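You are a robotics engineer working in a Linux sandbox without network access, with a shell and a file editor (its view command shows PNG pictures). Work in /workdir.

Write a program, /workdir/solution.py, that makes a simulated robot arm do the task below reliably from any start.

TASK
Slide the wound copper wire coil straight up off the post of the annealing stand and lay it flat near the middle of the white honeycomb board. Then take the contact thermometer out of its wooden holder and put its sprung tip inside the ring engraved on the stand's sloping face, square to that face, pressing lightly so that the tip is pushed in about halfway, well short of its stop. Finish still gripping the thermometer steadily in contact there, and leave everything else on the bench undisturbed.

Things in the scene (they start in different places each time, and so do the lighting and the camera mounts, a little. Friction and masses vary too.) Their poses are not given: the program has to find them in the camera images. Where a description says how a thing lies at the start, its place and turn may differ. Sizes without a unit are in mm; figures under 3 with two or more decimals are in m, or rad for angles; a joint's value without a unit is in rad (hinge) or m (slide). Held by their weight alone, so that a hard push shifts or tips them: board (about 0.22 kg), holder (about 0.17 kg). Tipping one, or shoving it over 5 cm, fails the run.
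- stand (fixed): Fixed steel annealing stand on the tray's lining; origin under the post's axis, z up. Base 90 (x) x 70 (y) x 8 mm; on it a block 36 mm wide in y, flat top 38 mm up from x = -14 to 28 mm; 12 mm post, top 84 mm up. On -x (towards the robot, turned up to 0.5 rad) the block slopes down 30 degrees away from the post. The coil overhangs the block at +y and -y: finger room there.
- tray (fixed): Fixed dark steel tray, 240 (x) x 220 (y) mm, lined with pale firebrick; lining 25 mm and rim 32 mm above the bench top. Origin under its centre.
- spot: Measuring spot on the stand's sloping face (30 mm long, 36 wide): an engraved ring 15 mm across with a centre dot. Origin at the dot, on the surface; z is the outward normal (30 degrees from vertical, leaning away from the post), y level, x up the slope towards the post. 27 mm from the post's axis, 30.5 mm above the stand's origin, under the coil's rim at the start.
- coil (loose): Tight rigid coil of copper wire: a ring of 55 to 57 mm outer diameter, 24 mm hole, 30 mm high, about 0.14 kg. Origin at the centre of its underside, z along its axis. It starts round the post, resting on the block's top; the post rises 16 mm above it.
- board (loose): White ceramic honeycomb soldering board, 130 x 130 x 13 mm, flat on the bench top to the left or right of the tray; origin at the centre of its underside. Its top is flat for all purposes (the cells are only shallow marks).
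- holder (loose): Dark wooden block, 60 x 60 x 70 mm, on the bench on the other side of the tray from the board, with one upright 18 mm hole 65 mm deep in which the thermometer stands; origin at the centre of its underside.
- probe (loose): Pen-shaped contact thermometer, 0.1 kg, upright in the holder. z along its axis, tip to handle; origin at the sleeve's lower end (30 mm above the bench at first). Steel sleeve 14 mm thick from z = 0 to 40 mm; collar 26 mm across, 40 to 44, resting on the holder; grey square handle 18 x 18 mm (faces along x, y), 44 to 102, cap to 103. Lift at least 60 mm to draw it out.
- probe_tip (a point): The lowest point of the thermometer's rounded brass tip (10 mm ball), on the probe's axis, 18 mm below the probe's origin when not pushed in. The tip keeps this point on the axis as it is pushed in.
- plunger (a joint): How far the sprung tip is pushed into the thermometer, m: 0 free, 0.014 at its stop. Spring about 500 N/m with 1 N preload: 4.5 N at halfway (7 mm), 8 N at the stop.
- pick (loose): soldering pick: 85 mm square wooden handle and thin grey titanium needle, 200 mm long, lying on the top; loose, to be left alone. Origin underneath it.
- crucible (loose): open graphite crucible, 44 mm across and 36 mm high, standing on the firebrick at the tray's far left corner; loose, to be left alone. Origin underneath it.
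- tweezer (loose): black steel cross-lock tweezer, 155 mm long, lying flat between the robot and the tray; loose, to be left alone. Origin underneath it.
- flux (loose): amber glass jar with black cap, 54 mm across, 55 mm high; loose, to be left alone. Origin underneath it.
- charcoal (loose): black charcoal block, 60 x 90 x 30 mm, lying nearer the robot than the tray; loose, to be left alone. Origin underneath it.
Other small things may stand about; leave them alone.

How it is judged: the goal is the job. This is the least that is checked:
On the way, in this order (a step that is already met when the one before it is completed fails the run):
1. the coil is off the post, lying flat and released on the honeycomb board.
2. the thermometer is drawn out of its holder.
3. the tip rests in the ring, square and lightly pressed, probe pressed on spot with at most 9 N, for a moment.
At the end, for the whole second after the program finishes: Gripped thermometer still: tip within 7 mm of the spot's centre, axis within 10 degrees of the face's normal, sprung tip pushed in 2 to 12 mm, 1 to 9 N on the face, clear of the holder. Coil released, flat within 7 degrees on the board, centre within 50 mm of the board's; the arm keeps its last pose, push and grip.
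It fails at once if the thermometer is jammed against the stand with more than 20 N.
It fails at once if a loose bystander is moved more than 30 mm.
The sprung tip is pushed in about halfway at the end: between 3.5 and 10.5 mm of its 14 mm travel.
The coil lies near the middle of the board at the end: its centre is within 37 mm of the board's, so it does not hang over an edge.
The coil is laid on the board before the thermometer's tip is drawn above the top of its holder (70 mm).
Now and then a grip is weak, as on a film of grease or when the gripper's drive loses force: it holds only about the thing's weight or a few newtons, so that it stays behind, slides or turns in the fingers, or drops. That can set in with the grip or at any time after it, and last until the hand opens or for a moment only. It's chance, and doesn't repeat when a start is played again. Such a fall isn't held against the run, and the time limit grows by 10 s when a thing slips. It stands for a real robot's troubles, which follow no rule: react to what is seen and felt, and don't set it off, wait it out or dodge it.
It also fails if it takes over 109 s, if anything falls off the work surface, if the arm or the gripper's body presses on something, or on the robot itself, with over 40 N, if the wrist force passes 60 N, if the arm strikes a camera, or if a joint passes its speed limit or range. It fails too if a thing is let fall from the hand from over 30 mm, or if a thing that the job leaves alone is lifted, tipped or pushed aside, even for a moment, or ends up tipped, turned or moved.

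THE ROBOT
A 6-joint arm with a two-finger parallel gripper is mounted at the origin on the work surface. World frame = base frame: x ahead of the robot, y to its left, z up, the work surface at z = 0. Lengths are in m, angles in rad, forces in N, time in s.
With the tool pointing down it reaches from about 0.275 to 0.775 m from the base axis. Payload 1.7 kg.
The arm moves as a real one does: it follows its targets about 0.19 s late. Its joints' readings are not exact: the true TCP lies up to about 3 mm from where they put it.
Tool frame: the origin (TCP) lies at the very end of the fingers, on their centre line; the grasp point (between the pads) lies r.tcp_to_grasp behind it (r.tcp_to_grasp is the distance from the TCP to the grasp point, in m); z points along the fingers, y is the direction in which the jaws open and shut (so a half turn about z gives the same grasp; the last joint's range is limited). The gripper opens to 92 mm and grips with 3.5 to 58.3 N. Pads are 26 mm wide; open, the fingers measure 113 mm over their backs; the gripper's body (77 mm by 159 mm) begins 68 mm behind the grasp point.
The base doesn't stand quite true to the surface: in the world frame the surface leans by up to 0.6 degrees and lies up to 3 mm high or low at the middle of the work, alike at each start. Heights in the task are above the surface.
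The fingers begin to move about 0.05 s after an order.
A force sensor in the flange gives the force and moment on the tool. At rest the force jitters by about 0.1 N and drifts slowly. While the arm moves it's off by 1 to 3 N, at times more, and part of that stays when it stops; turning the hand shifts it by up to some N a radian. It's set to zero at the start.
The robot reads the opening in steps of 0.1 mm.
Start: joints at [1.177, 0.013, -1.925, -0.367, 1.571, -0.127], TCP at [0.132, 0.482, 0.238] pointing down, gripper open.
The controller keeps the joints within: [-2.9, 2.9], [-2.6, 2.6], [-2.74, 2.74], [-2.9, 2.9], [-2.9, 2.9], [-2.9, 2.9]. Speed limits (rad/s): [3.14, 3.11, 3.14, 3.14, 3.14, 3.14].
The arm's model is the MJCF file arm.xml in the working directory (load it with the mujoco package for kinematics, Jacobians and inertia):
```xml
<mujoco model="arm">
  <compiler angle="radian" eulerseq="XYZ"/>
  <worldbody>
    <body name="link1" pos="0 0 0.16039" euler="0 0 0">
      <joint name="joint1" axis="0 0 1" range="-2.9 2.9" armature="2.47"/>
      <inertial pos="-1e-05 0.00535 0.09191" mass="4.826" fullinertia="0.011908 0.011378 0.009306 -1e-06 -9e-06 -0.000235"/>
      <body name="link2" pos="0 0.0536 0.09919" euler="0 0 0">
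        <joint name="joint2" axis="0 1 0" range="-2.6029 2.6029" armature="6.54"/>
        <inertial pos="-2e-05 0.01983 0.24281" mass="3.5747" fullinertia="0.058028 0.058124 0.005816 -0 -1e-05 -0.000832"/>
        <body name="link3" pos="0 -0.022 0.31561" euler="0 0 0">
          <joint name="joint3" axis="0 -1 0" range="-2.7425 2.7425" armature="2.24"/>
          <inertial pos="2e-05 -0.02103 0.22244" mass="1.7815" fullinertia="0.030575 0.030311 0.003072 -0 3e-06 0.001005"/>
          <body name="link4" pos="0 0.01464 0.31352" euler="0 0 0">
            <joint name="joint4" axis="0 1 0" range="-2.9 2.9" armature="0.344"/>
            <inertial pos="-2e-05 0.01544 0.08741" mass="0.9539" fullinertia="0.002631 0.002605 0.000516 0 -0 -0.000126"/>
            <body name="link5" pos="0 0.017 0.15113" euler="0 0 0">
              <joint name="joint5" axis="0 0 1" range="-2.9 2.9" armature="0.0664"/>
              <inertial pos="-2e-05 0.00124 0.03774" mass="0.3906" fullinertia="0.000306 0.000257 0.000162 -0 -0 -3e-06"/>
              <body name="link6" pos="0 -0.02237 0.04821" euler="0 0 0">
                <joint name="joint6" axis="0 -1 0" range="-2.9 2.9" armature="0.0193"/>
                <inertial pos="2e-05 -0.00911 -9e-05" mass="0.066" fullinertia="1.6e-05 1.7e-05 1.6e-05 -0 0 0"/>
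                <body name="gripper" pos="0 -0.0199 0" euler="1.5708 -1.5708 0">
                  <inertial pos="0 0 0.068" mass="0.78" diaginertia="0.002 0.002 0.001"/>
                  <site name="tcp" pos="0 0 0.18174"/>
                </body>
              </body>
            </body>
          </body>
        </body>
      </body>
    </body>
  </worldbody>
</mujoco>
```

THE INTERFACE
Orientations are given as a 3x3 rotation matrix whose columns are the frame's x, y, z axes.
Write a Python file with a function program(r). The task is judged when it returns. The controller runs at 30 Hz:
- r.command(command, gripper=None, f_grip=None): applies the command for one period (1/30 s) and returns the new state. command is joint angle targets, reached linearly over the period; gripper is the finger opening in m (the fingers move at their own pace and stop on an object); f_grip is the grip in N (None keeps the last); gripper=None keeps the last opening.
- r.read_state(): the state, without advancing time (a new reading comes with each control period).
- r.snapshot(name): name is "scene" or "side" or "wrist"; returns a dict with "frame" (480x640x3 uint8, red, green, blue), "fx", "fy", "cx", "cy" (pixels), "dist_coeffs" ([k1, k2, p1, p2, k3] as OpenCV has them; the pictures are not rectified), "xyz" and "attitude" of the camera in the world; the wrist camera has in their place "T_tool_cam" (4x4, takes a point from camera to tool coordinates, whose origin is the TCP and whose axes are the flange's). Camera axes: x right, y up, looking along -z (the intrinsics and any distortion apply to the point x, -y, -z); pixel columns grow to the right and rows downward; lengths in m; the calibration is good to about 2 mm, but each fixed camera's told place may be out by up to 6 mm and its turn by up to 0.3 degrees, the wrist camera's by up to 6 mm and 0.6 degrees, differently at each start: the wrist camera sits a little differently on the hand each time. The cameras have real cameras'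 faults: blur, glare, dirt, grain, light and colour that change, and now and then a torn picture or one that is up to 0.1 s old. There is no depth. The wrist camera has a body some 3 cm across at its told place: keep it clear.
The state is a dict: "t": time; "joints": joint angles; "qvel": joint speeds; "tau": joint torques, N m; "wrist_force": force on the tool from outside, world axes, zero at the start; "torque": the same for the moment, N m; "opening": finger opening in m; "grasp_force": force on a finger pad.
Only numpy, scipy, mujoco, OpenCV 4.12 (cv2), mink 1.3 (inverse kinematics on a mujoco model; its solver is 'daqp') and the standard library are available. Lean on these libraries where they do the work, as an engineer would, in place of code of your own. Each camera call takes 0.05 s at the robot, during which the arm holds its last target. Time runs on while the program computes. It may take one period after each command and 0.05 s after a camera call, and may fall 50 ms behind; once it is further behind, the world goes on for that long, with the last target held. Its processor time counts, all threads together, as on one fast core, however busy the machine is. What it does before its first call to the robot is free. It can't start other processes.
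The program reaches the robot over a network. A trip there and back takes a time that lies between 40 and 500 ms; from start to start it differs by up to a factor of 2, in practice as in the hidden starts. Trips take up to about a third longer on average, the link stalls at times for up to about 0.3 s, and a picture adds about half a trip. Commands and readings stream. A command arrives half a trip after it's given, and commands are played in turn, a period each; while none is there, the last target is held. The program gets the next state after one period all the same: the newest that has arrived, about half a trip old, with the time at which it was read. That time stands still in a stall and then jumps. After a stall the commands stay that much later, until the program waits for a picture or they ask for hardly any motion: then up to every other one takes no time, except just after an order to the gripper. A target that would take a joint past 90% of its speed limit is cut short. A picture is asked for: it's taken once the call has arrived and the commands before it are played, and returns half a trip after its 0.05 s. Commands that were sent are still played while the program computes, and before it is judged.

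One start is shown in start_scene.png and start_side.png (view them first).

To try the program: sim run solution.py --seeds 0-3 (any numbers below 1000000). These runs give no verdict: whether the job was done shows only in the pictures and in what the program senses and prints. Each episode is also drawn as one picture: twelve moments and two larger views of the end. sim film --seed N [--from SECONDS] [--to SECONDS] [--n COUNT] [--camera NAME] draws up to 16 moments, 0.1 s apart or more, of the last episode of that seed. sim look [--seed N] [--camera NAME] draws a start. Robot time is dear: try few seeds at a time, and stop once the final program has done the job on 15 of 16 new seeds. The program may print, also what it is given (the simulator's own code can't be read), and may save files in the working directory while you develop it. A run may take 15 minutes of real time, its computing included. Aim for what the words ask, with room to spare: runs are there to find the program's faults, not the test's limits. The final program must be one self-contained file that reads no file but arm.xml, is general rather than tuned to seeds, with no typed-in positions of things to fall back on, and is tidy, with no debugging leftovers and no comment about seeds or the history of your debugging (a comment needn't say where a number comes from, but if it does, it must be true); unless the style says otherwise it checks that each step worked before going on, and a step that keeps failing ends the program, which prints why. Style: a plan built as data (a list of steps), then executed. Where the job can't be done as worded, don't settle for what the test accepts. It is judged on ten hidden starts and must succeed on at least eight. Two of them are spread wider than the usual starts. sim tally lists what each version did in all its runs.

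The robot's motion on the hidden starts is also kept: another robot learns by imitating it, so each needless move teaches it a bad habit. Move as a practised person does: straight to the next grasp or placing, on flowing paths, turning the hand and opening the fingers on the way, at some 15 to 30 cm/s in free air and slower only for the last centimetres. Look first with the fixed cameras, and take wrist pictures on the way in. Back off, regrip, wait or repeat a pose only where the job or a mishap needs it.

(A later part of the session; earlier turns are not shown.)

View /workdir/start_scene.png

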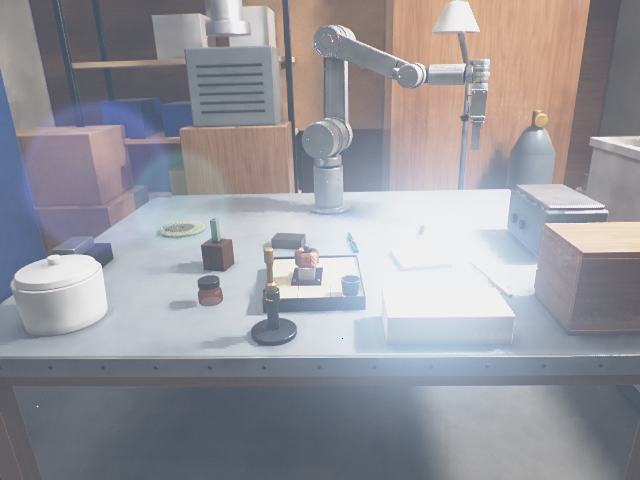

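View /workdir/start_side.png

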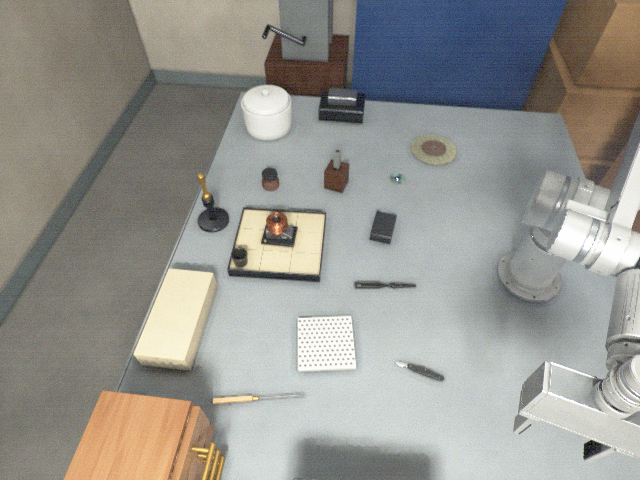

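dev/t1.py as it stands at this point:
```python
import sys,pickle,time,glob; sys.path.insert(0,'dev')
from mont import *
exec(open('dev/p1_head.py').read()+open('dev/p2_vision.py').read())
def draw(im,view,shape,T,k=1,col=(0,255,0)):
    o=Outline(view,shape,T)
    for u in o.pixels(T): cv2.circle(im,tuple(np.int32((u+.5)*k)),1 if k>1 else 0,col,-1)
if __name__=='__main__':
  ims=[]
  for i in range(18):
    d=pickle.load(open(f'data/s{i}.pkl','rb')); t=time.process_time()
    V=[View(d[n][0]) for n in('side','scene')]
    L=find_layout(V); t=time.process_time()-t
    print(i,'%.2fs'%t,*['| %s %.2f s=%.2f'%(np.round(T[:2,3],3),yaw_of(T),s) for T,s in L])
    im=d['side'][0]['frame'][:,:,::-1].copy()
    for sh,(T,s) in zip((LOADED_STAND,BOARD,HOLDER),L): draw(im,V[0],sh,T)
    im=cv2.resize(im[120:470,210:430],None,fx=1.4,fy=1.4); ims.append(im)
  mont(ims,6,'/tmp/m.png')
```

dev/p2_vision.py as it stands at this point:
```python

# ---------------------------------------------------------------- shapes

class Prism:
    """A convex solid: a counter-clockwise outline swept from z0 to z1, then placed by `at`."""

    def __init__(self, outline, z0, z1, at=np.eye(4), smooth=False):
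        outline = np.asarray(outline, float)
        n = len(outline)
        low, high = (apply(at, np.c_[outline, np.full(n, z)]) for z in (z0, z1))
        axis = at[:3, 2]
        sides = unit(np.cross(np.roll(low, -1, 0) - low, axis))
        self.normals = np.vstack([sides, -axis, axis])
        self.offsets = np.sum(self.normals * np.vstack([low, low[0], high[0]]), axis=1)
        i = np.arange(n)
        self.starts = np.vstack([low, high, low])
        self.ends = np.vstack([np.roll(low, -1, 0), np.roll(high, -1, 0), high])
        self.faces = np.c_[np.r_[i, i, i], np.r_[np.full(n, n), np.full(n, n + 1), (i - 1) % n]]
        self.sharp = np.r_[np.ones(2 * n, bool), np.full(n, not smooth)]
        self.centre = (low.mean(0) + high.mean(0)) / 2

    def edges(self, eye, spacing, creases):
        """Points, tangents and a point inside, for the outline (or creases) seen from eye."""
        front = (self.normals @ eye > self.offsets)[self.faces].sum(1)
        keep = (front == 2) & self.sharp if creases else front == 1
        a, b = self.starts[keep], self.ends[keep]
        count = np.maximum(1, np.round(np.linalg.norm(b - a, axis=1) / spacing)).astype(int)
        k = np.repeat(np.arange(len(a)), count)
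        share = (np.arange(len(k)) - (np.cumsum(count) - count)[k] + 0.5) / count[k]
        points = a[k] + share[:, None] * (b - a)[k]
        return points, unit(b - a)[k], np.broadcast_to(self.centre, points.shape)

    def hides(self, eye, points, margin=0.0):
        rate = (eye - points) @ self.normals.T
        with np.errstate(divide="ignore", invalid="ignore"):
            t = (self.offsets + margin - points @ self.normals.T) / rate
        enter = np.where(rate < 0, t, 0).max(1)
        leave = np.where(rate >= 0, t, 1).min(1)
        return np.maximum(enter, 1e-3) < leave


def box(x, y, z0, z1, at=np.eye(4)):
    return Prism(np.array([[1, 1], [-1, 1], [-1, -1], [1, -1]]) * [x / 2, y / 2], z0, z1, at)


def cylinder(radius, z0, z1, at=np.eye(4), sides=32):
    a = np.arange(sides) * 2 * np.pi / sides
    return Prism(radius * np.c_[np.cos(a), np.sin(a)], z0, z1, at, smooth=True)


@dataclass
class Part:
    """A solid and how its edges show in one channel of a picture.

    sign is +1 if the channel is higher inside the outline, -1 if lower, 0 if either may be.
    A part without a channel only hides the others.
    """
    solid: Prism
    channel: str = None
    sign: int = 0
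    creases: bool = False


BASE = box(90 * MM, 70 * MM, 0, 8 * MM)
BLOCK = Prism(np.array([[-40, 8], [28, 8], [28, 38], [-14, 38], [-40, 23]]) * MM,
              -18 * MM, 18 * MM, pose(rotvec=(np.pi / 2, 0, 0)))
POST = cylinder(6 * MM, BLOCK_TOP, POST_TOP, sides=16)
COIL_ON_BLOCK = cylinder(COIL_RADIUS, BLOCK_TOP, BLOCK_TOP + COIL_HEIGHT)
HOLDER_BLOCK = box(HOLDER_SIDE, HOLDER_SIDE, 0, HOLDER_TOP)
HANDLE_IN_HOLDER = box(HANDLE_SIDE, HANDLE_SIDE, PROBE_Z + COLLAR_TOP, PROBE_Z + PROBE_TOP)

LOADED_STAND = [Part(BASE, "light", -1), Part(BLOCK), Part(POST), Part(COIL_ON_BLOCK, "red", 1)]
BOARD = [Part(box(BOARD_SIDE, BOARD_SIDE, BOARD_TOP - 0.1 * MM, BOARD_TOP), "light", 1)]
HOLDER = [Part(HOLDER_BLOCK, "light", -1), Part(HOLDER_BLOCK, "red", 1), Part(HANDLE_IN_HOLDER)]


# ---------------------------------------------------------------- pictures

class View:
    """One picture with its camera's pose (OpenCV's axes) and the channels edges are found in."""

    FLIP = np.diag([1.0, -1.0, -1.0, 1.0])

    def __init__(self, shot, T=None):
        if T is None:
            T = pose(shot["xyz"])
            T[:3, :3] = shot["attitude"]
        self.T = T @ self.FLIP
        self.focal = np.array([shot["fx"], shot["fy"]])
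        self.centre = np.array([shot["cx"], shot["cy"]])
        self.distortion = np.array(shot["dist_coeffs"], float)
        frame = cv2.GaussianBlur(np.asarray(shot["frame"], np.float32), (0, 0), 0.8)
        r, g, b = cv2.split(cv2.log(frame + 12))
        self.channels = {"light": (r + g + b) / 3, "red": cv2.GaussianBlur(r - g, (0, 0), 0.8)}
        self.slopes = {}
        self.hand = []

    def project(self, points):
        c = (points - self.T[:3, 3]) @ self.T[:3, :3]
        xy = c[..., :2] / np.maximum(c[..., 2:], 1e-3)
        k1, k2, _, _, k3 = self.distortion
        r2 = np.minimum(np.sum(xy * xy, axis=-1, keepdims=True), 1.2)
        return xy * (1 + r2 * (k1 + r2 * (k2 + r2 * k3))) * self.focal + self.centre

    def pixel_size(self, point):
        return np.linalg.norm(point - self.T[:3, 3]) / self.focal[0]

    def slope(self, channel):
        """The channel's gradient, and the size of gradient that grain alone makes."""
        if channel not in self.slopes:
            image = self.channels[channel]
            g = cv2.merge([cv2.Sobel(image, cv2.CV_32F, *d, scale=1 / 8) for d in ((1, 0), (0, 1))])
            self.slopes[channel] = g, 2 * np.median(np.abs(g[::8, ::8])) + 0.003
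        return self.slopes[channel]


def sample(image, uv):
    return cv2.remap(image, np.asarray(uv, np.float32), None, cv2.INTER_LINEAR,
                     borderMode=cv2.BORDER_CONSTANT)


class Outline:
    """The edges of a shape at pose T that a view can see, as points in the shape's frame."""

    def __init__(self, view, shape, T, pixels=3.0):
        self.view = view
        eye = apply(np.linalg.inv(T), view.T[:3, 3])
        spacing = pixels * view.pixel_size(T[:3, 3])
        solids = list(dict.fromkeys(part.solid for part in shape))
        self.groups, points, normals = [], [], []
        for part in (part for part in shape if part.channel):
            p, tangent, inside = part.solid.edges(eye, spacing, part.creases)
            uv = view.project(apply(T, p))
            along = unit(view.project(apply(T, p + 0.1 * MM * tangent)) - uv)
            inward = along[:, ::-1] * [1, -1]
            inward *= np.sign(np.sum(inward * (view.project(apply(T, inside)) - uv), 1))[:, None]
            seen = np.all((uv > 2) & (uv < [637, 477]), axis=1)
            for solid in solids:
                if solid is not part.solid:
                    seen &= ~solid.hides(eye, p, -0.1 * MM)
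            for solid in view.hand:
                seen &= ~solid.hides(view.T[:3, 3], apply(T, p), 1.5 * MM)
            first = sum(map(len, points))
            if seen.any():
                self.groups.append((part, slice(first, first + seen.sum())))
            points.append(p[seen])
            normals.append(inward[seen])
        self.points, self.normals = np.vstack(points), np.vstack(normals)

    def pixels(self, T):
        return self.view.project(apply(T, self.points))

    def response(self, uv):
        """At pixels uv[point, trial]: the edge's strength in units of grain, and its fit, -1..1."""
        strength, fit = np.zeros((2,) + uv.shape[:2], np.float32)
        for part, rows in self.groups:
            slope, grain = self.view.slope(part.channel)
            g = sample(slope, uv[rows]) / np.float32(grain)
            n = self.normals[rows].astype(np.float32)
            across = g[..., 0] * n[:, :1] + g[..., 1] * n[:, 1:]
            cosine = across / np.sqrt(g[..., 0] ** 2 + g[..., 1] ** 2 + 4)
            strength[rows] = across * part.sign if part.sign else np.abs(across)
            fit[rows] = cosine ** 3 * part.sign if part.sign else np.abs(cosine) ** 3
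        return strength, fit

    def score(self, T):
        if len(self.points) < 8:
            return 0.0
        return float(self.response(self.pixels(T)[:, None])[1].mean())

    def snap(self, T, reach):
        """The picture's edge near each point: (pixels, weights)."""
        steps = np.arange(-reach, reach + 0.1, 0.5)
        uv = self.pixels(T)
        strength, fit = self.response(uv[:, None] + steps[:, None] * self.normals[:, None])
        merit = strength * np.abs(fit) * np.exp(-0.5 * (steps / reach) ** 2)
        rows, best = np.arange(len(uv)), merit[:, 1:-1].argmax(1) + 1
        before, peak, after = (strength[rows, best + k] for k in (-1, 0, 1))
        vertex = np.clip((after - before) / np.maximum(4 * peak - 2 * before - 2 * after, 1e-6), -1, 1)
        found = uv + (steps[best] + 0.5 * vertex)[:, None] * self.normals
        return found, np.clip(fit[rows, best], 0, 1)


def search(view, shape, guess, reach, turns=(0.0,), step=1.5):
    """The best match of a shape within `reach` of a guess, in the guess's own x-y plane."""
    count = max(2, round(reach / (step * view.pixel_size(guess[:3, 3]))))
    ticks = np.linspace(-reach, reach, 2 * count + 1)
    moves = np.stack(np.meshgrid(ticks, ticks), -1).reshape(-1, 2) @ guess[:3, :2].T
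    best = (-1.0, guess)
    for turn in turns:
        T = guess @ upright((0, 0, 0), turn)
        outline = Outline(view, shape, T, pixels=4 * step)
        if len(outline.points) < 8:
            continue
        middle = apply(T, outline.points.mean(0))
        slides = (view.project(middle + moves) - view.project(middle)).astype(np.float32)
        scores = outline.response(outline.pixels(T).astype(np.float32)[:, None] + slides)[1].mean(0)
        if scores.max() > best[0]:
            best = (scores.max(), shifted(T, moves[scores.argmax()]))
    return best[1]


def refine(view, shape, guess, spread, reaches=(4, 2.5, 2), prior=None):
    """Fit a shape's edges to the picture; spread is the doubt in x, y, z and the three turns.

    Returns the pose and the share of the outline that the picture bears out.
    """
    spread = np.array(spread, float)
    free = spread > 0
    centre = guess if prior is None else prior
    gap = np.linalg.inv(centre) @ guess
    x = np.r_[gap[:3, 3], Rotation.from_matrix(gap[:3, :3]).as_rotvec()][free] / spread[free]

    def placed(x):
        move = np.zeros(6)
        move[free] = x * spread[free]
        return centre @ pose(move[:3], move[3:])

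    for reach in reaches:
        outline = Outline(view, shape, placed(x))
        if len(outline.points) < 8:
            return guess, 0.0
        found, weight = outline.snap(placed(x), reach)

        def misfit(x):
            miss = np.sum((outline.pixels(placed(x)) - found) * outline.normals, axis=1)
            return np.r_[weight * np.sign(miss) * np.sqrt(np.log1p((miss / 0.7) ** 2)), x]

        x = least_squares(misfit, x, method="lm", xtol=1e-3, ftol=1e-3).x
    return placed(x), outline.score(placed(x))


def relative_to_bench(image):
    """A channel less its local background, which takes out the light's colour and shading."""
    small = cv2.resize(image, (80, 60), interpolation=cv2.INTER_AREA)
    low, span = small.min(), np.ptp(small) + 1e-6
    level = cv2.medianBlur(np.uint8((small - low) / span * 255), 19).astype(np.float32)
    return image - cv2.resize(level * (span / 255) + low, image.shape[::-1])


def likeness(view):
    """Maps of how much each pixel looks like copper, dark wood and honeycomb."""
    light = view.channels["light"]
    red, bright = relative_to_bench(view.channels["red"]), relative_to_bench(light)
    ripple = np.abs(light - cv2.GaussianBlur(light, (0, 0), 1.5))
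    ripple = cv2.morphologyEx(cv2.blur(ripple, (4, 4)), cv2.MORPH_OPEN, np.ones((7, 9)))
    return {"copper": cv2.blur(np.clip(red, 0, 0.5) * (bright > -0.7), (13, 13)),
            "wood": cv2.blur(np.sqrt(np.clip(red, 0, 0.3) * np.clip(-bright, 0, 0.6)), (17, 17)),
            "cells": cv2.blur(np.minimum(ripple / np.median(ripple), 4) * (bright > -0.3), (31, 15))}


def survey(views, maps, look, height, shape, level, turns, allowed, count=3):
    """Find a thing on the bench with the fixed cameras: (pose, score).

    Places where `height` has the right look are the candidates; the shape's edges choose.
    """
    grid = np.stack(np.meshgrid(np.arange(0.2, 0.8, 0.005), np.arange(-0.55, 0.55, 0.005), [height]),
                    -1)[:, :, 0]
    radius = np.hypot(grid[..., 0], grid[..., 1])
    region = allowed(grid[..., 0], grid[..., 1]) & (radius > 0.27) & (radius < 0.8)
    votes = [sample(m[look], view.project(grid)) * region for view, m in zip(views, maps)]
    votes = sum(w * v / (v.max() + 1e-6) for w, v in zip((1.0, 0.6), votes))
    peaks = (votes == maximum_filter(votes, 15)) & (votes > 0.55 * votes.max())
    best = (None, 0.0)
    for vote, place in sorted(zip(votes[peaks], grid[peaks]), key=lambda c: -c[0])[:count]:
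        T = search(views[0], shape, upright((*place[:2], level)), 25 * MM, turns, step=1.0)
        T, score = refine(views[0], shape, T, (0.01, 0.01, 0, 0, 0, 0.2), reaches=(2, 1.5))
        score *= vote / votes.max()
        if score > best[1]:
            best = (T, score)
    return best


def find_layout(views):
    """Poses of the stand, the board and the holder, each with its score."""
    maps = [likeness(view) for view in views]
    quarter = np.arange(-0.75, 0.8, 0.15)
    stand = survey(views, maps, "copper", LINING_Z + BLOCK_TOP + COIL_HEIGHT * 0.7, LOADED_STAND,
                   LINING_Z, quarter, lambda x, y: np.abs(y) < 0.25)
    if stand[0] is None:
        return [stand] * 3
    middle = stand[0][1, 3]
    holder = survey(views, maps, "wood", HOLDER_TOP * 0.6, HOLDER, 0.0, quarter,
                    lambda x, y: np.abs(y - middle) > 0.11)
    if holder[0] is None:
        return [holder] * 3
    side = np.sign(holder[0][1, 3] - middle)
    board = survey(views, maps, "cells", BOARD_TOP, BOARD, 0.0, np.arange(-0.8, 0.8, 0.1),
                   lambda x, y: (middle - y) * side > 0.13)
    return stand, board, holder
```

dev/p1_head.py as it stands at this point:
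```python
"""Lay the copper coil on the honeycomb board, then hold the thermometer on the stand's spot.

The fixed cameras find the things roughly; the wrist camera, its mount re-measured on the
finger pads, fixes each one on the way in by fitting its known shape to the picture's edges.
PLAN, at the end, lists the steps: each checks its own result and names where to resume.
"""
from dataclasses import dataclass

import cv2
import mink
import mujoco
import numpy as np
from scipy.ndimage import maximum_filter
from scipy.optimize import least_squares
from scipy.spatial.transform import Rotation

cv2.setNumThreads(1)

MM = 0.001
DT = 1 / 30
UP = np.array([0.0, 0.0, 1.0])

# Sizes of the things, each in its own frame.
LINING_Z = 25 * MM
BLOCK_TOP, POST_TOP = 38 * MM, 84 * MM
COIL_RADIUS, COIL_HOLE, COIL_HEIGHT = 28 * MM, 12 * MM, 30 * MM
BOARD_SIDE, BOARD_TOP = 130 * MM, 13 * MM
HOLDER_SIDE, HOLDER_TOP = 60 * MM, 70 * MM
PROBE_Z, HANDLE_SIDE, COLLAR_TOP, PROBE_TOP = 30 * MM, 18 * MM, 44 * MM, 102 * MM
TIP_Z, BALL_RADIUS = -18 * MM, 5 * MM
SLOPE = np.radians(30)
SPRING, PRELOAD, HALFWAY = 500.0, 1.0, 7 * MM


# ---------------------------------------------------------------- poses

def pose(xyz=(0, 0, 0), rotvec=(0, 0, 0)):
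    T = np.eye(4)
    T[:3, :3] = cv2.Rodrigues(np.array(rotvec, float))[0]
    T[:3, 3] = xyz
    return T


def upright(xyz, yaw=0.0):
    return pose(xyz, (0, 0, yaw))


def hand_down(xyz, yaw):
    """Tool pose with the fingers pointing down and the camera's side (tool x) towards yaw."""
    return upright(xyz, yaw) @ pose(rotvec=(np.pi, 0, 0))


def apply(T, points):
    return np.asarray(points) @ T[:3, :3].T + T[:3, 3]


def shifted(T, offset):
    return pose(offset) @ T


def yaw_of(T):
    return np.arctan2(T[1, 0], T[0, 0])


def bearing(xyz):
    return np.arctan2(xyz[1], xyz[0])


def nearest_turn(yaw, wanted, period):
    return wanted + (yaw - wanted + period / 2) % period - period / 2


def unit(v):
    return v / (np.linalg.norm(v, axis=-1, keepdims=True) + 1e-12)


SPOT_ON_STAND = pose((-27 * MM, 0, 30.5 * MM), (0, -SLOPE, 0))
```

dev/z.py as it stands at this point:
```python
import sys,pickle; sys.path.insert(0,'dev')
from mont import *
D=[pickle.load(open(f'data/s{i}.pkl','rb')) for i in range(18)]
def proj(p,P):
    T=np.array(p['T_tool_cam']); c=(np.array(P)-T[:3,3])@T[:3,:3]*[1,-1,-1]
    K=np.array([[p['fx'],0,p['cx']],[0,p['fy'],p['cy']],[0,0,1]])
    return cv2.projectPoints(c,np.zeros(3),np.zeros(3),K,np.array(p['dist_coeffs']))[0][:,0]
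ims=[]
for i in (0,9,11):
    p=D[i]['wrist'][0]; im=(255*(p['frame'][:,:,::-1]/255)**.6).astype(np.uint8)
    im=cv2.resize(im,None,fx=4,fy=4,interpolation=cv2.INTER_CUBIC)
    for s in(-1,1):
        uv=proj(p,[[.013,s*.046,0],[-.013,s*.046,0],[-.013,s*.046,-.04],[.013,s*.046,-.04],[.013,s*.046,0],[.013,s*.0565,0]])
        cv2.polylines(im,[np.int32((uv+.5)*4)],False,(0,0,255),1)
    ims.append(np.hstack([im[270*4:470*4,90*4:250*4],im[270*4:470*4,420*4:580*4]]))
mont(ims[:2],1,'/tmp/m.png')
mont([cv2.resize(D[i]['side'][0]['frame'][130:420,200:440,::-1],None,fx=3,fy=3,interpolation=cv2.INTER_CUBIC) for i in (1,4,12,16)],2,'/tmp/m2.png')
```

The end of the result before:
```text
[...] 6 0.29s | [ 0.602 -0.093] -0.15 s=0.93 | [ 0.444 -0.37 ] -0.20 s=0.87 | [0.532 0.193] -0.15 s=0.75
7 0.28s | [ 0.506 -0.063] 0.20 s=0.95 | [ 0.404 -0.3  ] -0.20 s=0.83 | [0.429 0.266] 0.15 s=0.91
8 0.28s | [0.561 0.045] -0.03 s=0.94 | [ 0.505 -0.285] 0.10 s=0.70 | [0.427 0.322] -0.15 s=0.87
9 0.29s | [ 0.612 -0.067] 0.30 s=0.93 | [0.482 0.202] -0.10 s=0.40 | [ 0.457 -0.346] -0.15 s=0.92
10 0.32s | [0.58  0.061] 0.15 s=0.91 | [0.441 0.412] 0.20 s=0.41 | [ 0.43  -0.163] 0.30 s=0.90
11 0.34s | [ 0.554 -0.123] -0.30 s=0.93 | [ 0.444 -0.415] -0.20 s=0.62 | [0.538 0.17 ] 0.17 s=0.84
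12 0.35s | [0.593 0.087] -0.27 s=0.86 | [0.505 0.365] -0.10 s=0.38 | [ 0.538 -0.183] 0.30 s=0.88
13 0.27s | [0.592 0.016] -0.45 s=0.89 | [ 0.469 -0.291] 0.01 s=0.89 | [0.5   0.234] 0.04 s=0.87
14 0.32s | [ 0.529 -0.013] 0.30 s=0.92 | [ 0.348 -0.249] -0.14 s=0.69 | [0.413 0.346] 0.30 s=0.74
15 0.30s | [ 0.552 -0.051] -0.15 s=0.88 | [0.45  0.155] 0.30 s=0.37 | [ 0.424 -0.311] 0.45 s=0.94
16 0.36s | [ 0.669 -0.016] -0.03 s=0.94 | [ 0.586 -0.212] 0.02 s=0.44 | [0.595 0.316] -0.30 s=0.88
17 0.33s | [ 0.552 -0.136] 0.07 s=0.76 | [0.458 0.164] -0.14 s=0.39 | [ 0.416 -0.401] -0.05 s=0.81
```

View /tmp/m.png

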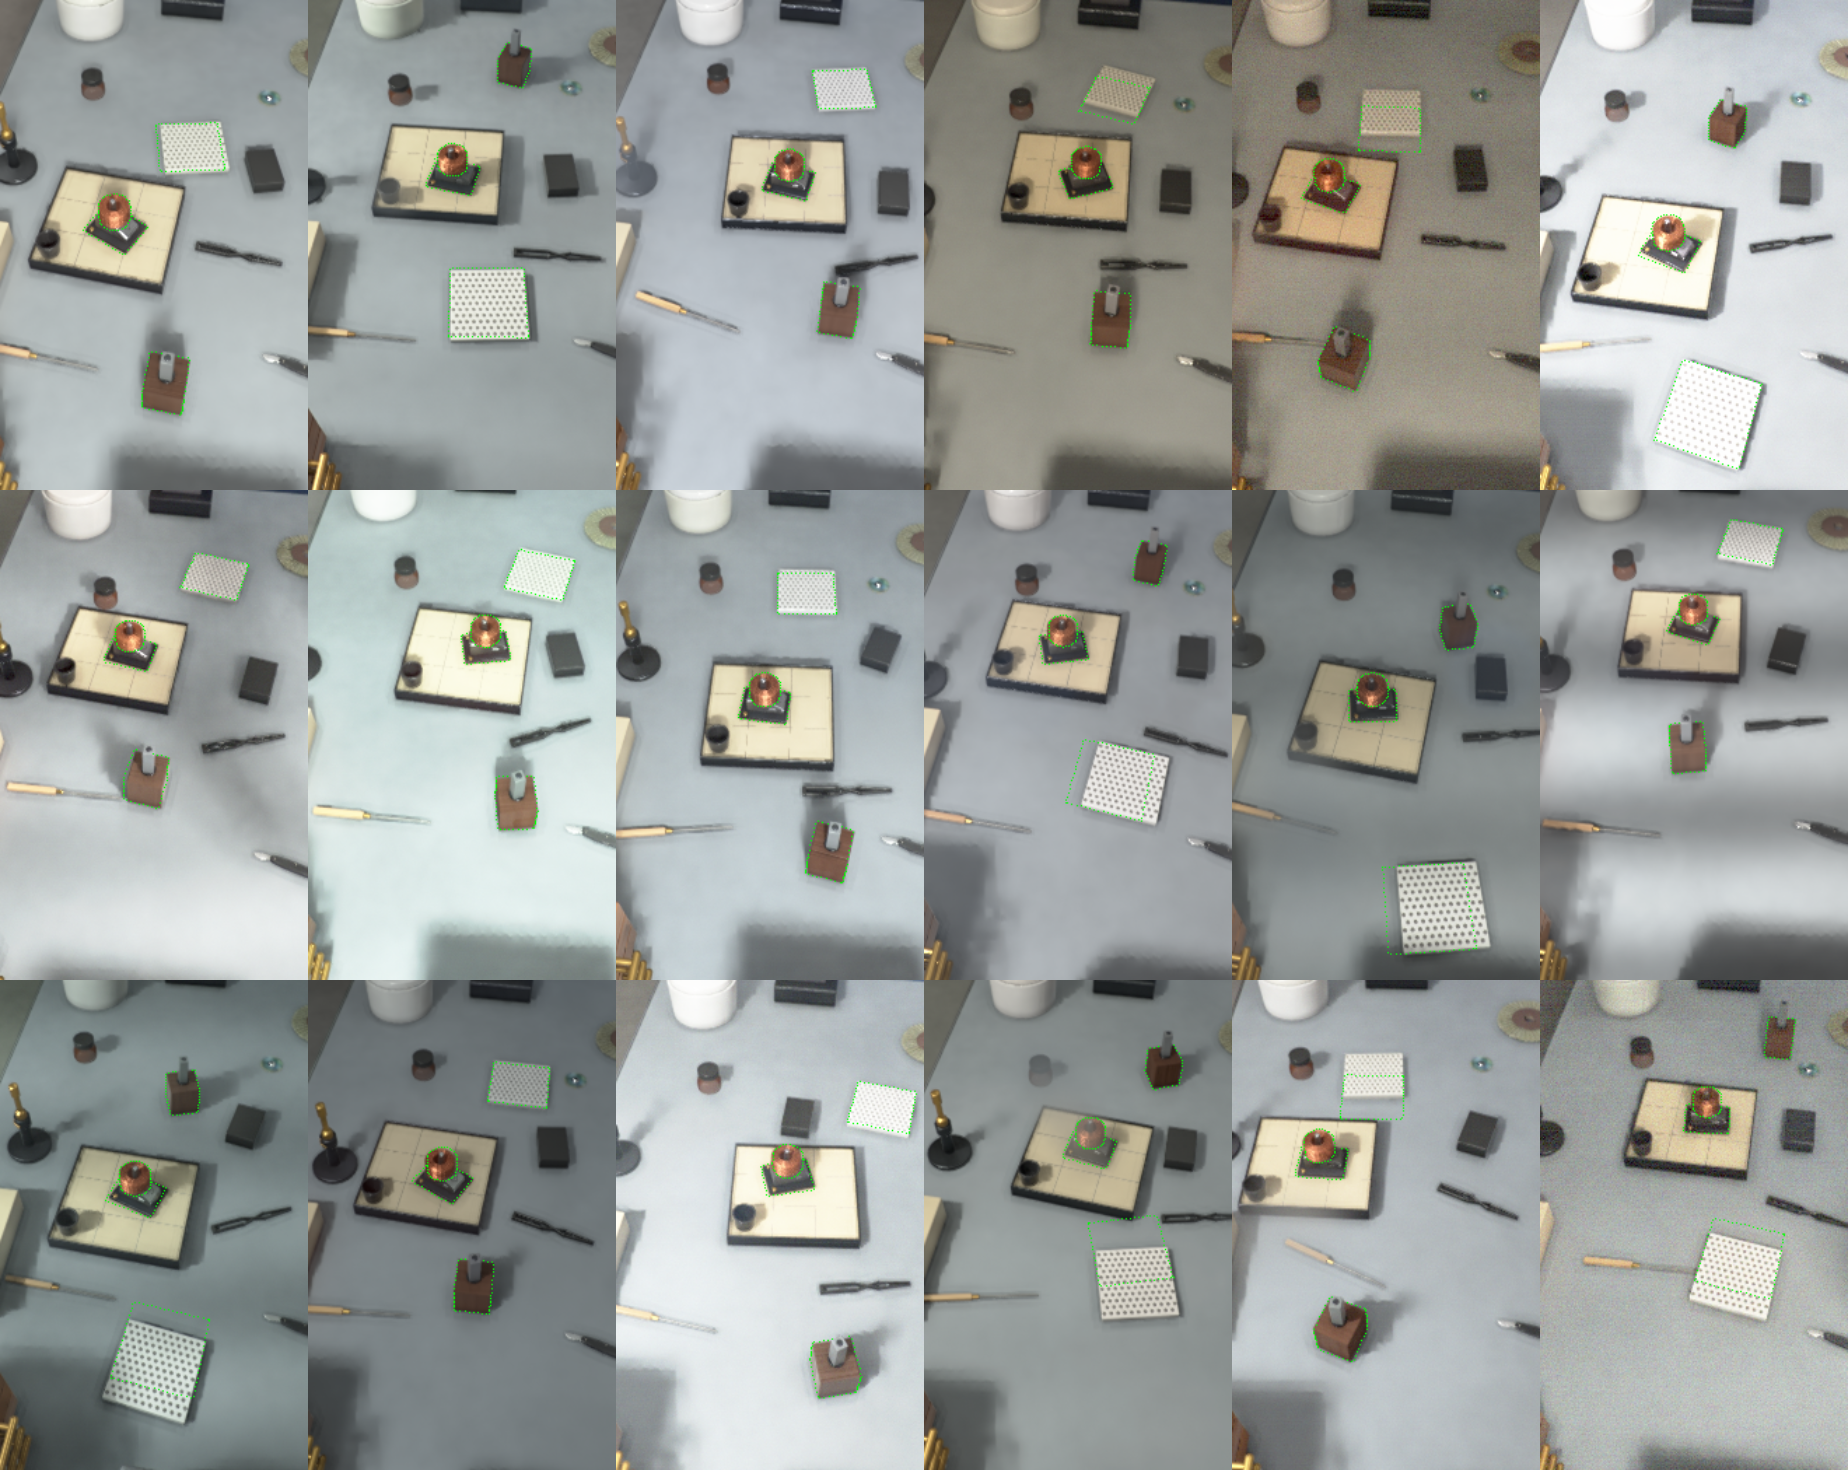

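```bash
cd /workdir; python - <<'E'
s=open('dev/p2_vision.py').read()
a=s.index("        def misfit(x):"); b=s.index("    return placed(x), outline.score")
s=s[:a]+'''        def misfit(x):
            return np.sum((outline.pixels(placed(x)) - found) * outline.normals, axis=1)

        miss = misfit(x)
        J = approx_fprime(x, misfit, 1e-3).reshape(len(miss), -1)
        move = np.zeros_like(x)
        for tolerance in (3.0, 1.5, 1.0, 0.7, 0.7):
            w = weight ** 2 / (1 + ((miss + J @ move) / tolerance) ** 2)
            move = -np.linalg.solve((J.T * w) @ J + np.eye(len(x)), (J.T * w) @ miss + x)
        x = x + move
'''+s[b:]
s=s.replace('''        self.channels = {"light": (r + g + b) / 3, "red": cv2.GaussianBlur(r - g, (0, 0), 0.8)}
''','''        light = (r + g + b) / 3
        self.channels = {"light": light, "red": cv2.GaussianBlur(r - g, (0, 0), 0.8),
                         "filled": cv2.morphologyEx(light, cv2.MORPH_CLOSE, np.ones((5, 5)))}
''')
s=s.replace('BOARD_TOP), "light", 1)]','BOARD_TOP), "filled", 1)]')
a=s.index("def likeness"); b=s.index("def survey")
s=s[:a]+'''def likeness(view):
    """Maps of how much each pixel looks like copper, dark wood and honeycomb."""
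    red, bright, pale = (relative_to_bench(view.channels[c]) for c in ("red", "light", "filled"))
    pits = cv2.blur(view.channels["filled"] - view.channels["light"], (5, 5))
    pits = np.clip(pits - 1.3 * np.median(pits[::4, ::4]), 0, 0.04)
    return {"copper": cv2.blur(np.clip(red, 0, 0.5) * (bright > -0.7), (13, 13)),
            "wood": cv2.blur(np.sqrt(np.clip(red, 0, 0.3) * np.clip(-bright, 0, 0.6)), (17, 17)),
            "cells": np.sqrt(pits * np.clip(pale, 0, 0.1))}


'''+s[b:]
s=s.replace("def survey(views, maps, look, height, shape, level, turns, allowed, count=3):","def survey(views, maps, look, height, shape, level, turns, allowed, patch=1, count=3):")
s=s.replace("votes = [sample(m[look], view.project(grid)) * region for view, m in zip(views, maps)]","votes = [cv2.blur(sample(m[look], view.project(grid)), (patch, patch)) * region\n             for view, m in zip(views, maps)]")
s=s.replace("(middle - y) * side > 0.13)","(middle - y) * side > 0.13, patch=25)")
open('dev/p2_vision.py','w').write(s)
s=open('dev/p1_head.py').read().replace("import least_squares","import approx_fprime");open('dev/p1_head.py','w').write(s)
E
python dev/t1.py
cat > dev/t2.py <<'E'
import sys; sys.path.insert(0,'dev')
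from t1 import *
def pads(op,L,th,z0=0.0005,w=26*MM):
    return [Part(box(w,th,-L,-z0,pose((0,s*(op+th)/2,0))),"light",-1) for s in(-1,1)]
for L,th in [(0.046,.003),(0.048,.003),(.05,.003),(.052,.003),(.054,.003),(.05,.002),(.05,.004)]:
  ims=[];X=[]
  for i in range(18):
    d=pickle.load(open(f'data/s{i}.pkl','rb')); p=d['wrist'][0]
    Tc=np.array(p['T_tool_cam']); v=View(p,Tc)
    sh=pads(d['state']['opening'],L,th)
    # fit in a frame at the camera
    T=search(v,sh,np.eye(4),12*MM)
    T,s=refine(v,sh,T,(.004,.004,.004,.005,.005,.005),reaches=(8,5,3,2),prior=np.eye(4))
    C=np.linalg.inv(T)@Tc
    X.append(np.r_[(C-Tc)[:3,3]*1000,np.degrees(Rotation.from_matrix(T[:3,:3].T).as_rotvec()),T[:3,3]*1000,s])
    im=cv2.resize((255*(p['frame'][:,:,::-1]/255)**.6).astype(np.uint8),None,fx=2,fy=2); draw(im,v,sh,T,2)
    ims.append(np.hstack([im[560:900,300:480],im[560:900,860:1060]]))
  X=np.array(X); print(L,th,X.mean(0).round(2),X.std(0).round(2))
  if (L,th)==(.05,.003): mont(ims,5,'/tmp/m2.png'); print(X.round(2))
E
python dev/t2.py
```

View /tmp/m2.png

```text
0 0.23s | [0.615 0.093] -0.42 s=0.96 | [ 0.496 -0.14 ] 0.22 s=0.93 | [0.488 0.364] -0.03 s=0.91
1 0.19s | [ 0.578 -0.025] -0.18 s=0.96 | [0.489 0.233] 0.12 s=0.97 | [ 0.477 -0.361] -0.26 s=0.90
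2 0.21s | [ 0.54  -0.035] -0.14 s=0.95 | [ 0.45  -0.342] 0.21 s=0.92 | [0.42  0.235] -0.03 s=0.91
3 0.17s | [ 0.536 -0.054] 0.42 s=0.96 | [ 0.496 -0.35 ] -0.24 s=0.87 | [0.456 0.247] 0.05 s=0.89
4 0.19s | [ 0.641 -0.007] -0.30 s=0.80 | [ 0.542 -0.247] 0.05 s=0.90 | [0.573 0.325] -0.26 s=0.73
5 0.20s | [0.582 0.122] -0.34 s=0.89 | [0.483 0.398] -0.21 s=0.85 | [ 0.503 -0.2  ] -0.28 s=0.92
6 0.21s | [ 0.603 -0.092] -0.18 s=0.93 | [ 0.444 -0.368] -0.17 s=0.90 | [0.53  0.193] -0.06 s=0.78
7 0.18s | [ 0.506 -0.063] 0.20 s=0.95 | [ 0.404 -0.299] -0.21 s=0.87 | [0.429 0.266] 0.15 s=0.91
8 0.19s | [0.561 0.045] -0.04 s=0.94 | [ 0.503 -0.289] 0.07 s=0.88 | [0.426 0.322] -0.17 s=0.88
9 0.18s | [ 0.614 -0.068] 0.34 s=0.92 | [0.457 0.204] -0.11 s=0.94 | [ 0.455 -0.347] -0.10 s=0.92
10 0.19s | [0.58  0.061] 0.19 s=0.93 | [0.42  0.408] 0.21 s=0.96 | [ 0.431 -0.163] 0.31 s=0.91
11 0.24s | [ 0.555 -0.123] -0.23 s=0.95 | [ 0.445 -0.407] -0.14 s=0.86 | [0.538 0.17 ] 0.17 s=0.84
12 0.20s | [0.593 0.087] -0.27 s=0.89 | [0.511 0.4  ] -0.15 s=0.96 | [ 0.537 -0.184] 0.26 s=0.85
13 0.18s | [0.593 0.019] -0.33 s=0.89 | [ 0.468 -0.294] 0.00 s=0.94 | [0.5   0.234] 0.04 s=0.87
14 0.26s | [ 0.531 -0.016] 0.37 s=0.91 | [ 0.349 -0.244] -0.14 s=0.90 | [0.413 0.347] 0.28 s=0.75
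15 0.18s | [ 0.551 -0.053] -0.19 s=0.89 | [0.432 0.216] 0.22 s=0.97 | [ 0.424 -0.312] 0.31 s=0.93
16 0.25s | [ 0.669 -0.015] -0.03 s=0.93 | [ 0.59  -0.281] 0.07 s=0.94 | [0.596 0.316] -0.34 s=0.92
17 0.18s | [ 0.552 -0.136] 0.08 s=0.77 | [0.462 0.199] -0.16 s=0.93 | [ 0.416 -0.401] -0.05 s=0.81
0.046 0.003 [ 2.05 -0.84  3.56 -0.31  0.02  0.3  -2.05  0.41 -3.53  0.66] [2.94 2.31 2.4  0.35 0.09 0.54 2.96 2.1  2.41 0.1 ]
0.048 0.003 [ 1.9  -0.12  2.25  0.   -0.01  0.09 -1.86  0.27 -2.24  0.66] [2.7  2.26 2.35 0.18 0.08 0.43 2.69 2.25 2.36 0.1 ]
0.05 0.003 [ 1.74  0.15  0.75  0.15 -0.03  0.18 -1.63  0.54 -0.74  0.67] [2.91 2.57 2.22 0.32 0.09 0.32 2.9  2.41 2.19 0.07]
[[ 4.1  -3.11  2.02 -0.11  0.06 -0.08 -4.27  2.67 -2.07  0.72]
 [ 3.98  4.12  1.21  0.38 -0.09  0.2  -3.7  -2.76 -1.11  0.66]
 [ 5.63 -0.52 -0.41  0.43  0.01  0.18 -5.64  2.    0.32  0.73]
 [ 0.61 -1.12  2.96  0.07  0.03 -0.1  -0.7   1.18 -3.01  0.67]
 [-0.12 -0.81 -4.1   0.11  0.04  0.01 -0.    1.15  4.03  0.68]
 [-2.81 -2.59 -2.1   0.19  0.05 -0.5   2.57  2.48  2.    0.61]
 [ 1.05 -3.6   2.43 -0.68 -0.15 -0.01 -0.62  1.7  -2.08  0.62]
 [ 0.98  1.57  1.83  0.18  0.14  0.23 -1.34 -0.76 -2.05  0.68]
 [ 2.24  2.12  1.55  0.37  0.1   0.06 -2.51 -1.   -1.73  0.72]
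 [ 1.29 -1.61  2.17  0.3  -0.18  0.86 -0.63  3.66 -1.99  0.71]
 [ 4.78  3.57 -2.38  0.13  0.02  0.29 -4.81 -2.77  2.34  0.71]
 [ 5.86 -1.01 -1.64  0.42 -0.02  0.45 -5.73  2.88  1.58  0.75]
 [-3.59  1.02 -1.28 -0.52  0.02  0.67  3.62 -1.64  1.33  0.55]
 [ 1.87 -2.87  3.07  0.4  -0.13  0.16 -1.47  4.22 -2.98  0.69]
 [ 3.95 -1.05  1.21  0.25 -0.14  0.6  -3.45  2.62 -1.06  0.7 ]
 [ 0.65  5.81  3.9   0.52 -0.06  0.14 -0.47 -4.17 -3.84  0.66]
 [ 4.61  1.46  3.34  0.43 -0.06  0.31 -4.41  0.18 -3.31  0.69]
 [-3.77  1.28 -0.18 -0.11 -0.15 -0.28  4.15 -1.95  0.39  0.46]]
0.052 0.003 [ 1.74 -0.06 -0.07  0.27 -0.06  0.03 -1.57  0.89  0.11  0.65] [3.   2.5  1.72 0.27 0.12 0.5  2.83 2.38 1.71 0.04]
0.054 0.003 [ 1.74 -0.07 -1.11  0.19 -0.06  0.11 -1.54  0.78  1.17  0.59] [2.95 2.52 1.19 0.38 0.16 0.51 2.83 2.34 1.25 0.05]
0.05 0.002 [ 0.87 -0.3   2.49  0.   -0.05  0.05 -0.73  0.36 -2.43  0.75] [2.76 1.82 2.03 0.27 0.1  0.46 2.82 2.15 2.04 0.13]
0.05 0.004 [ 3.13  0.06 -0.6   0.41  0.02 -0.03 -3.19  1.07  0.51  0.57] [2.62 2.58 1.99 0.28 0.13 0.38 2.47 2.39 2.   0.05]
```

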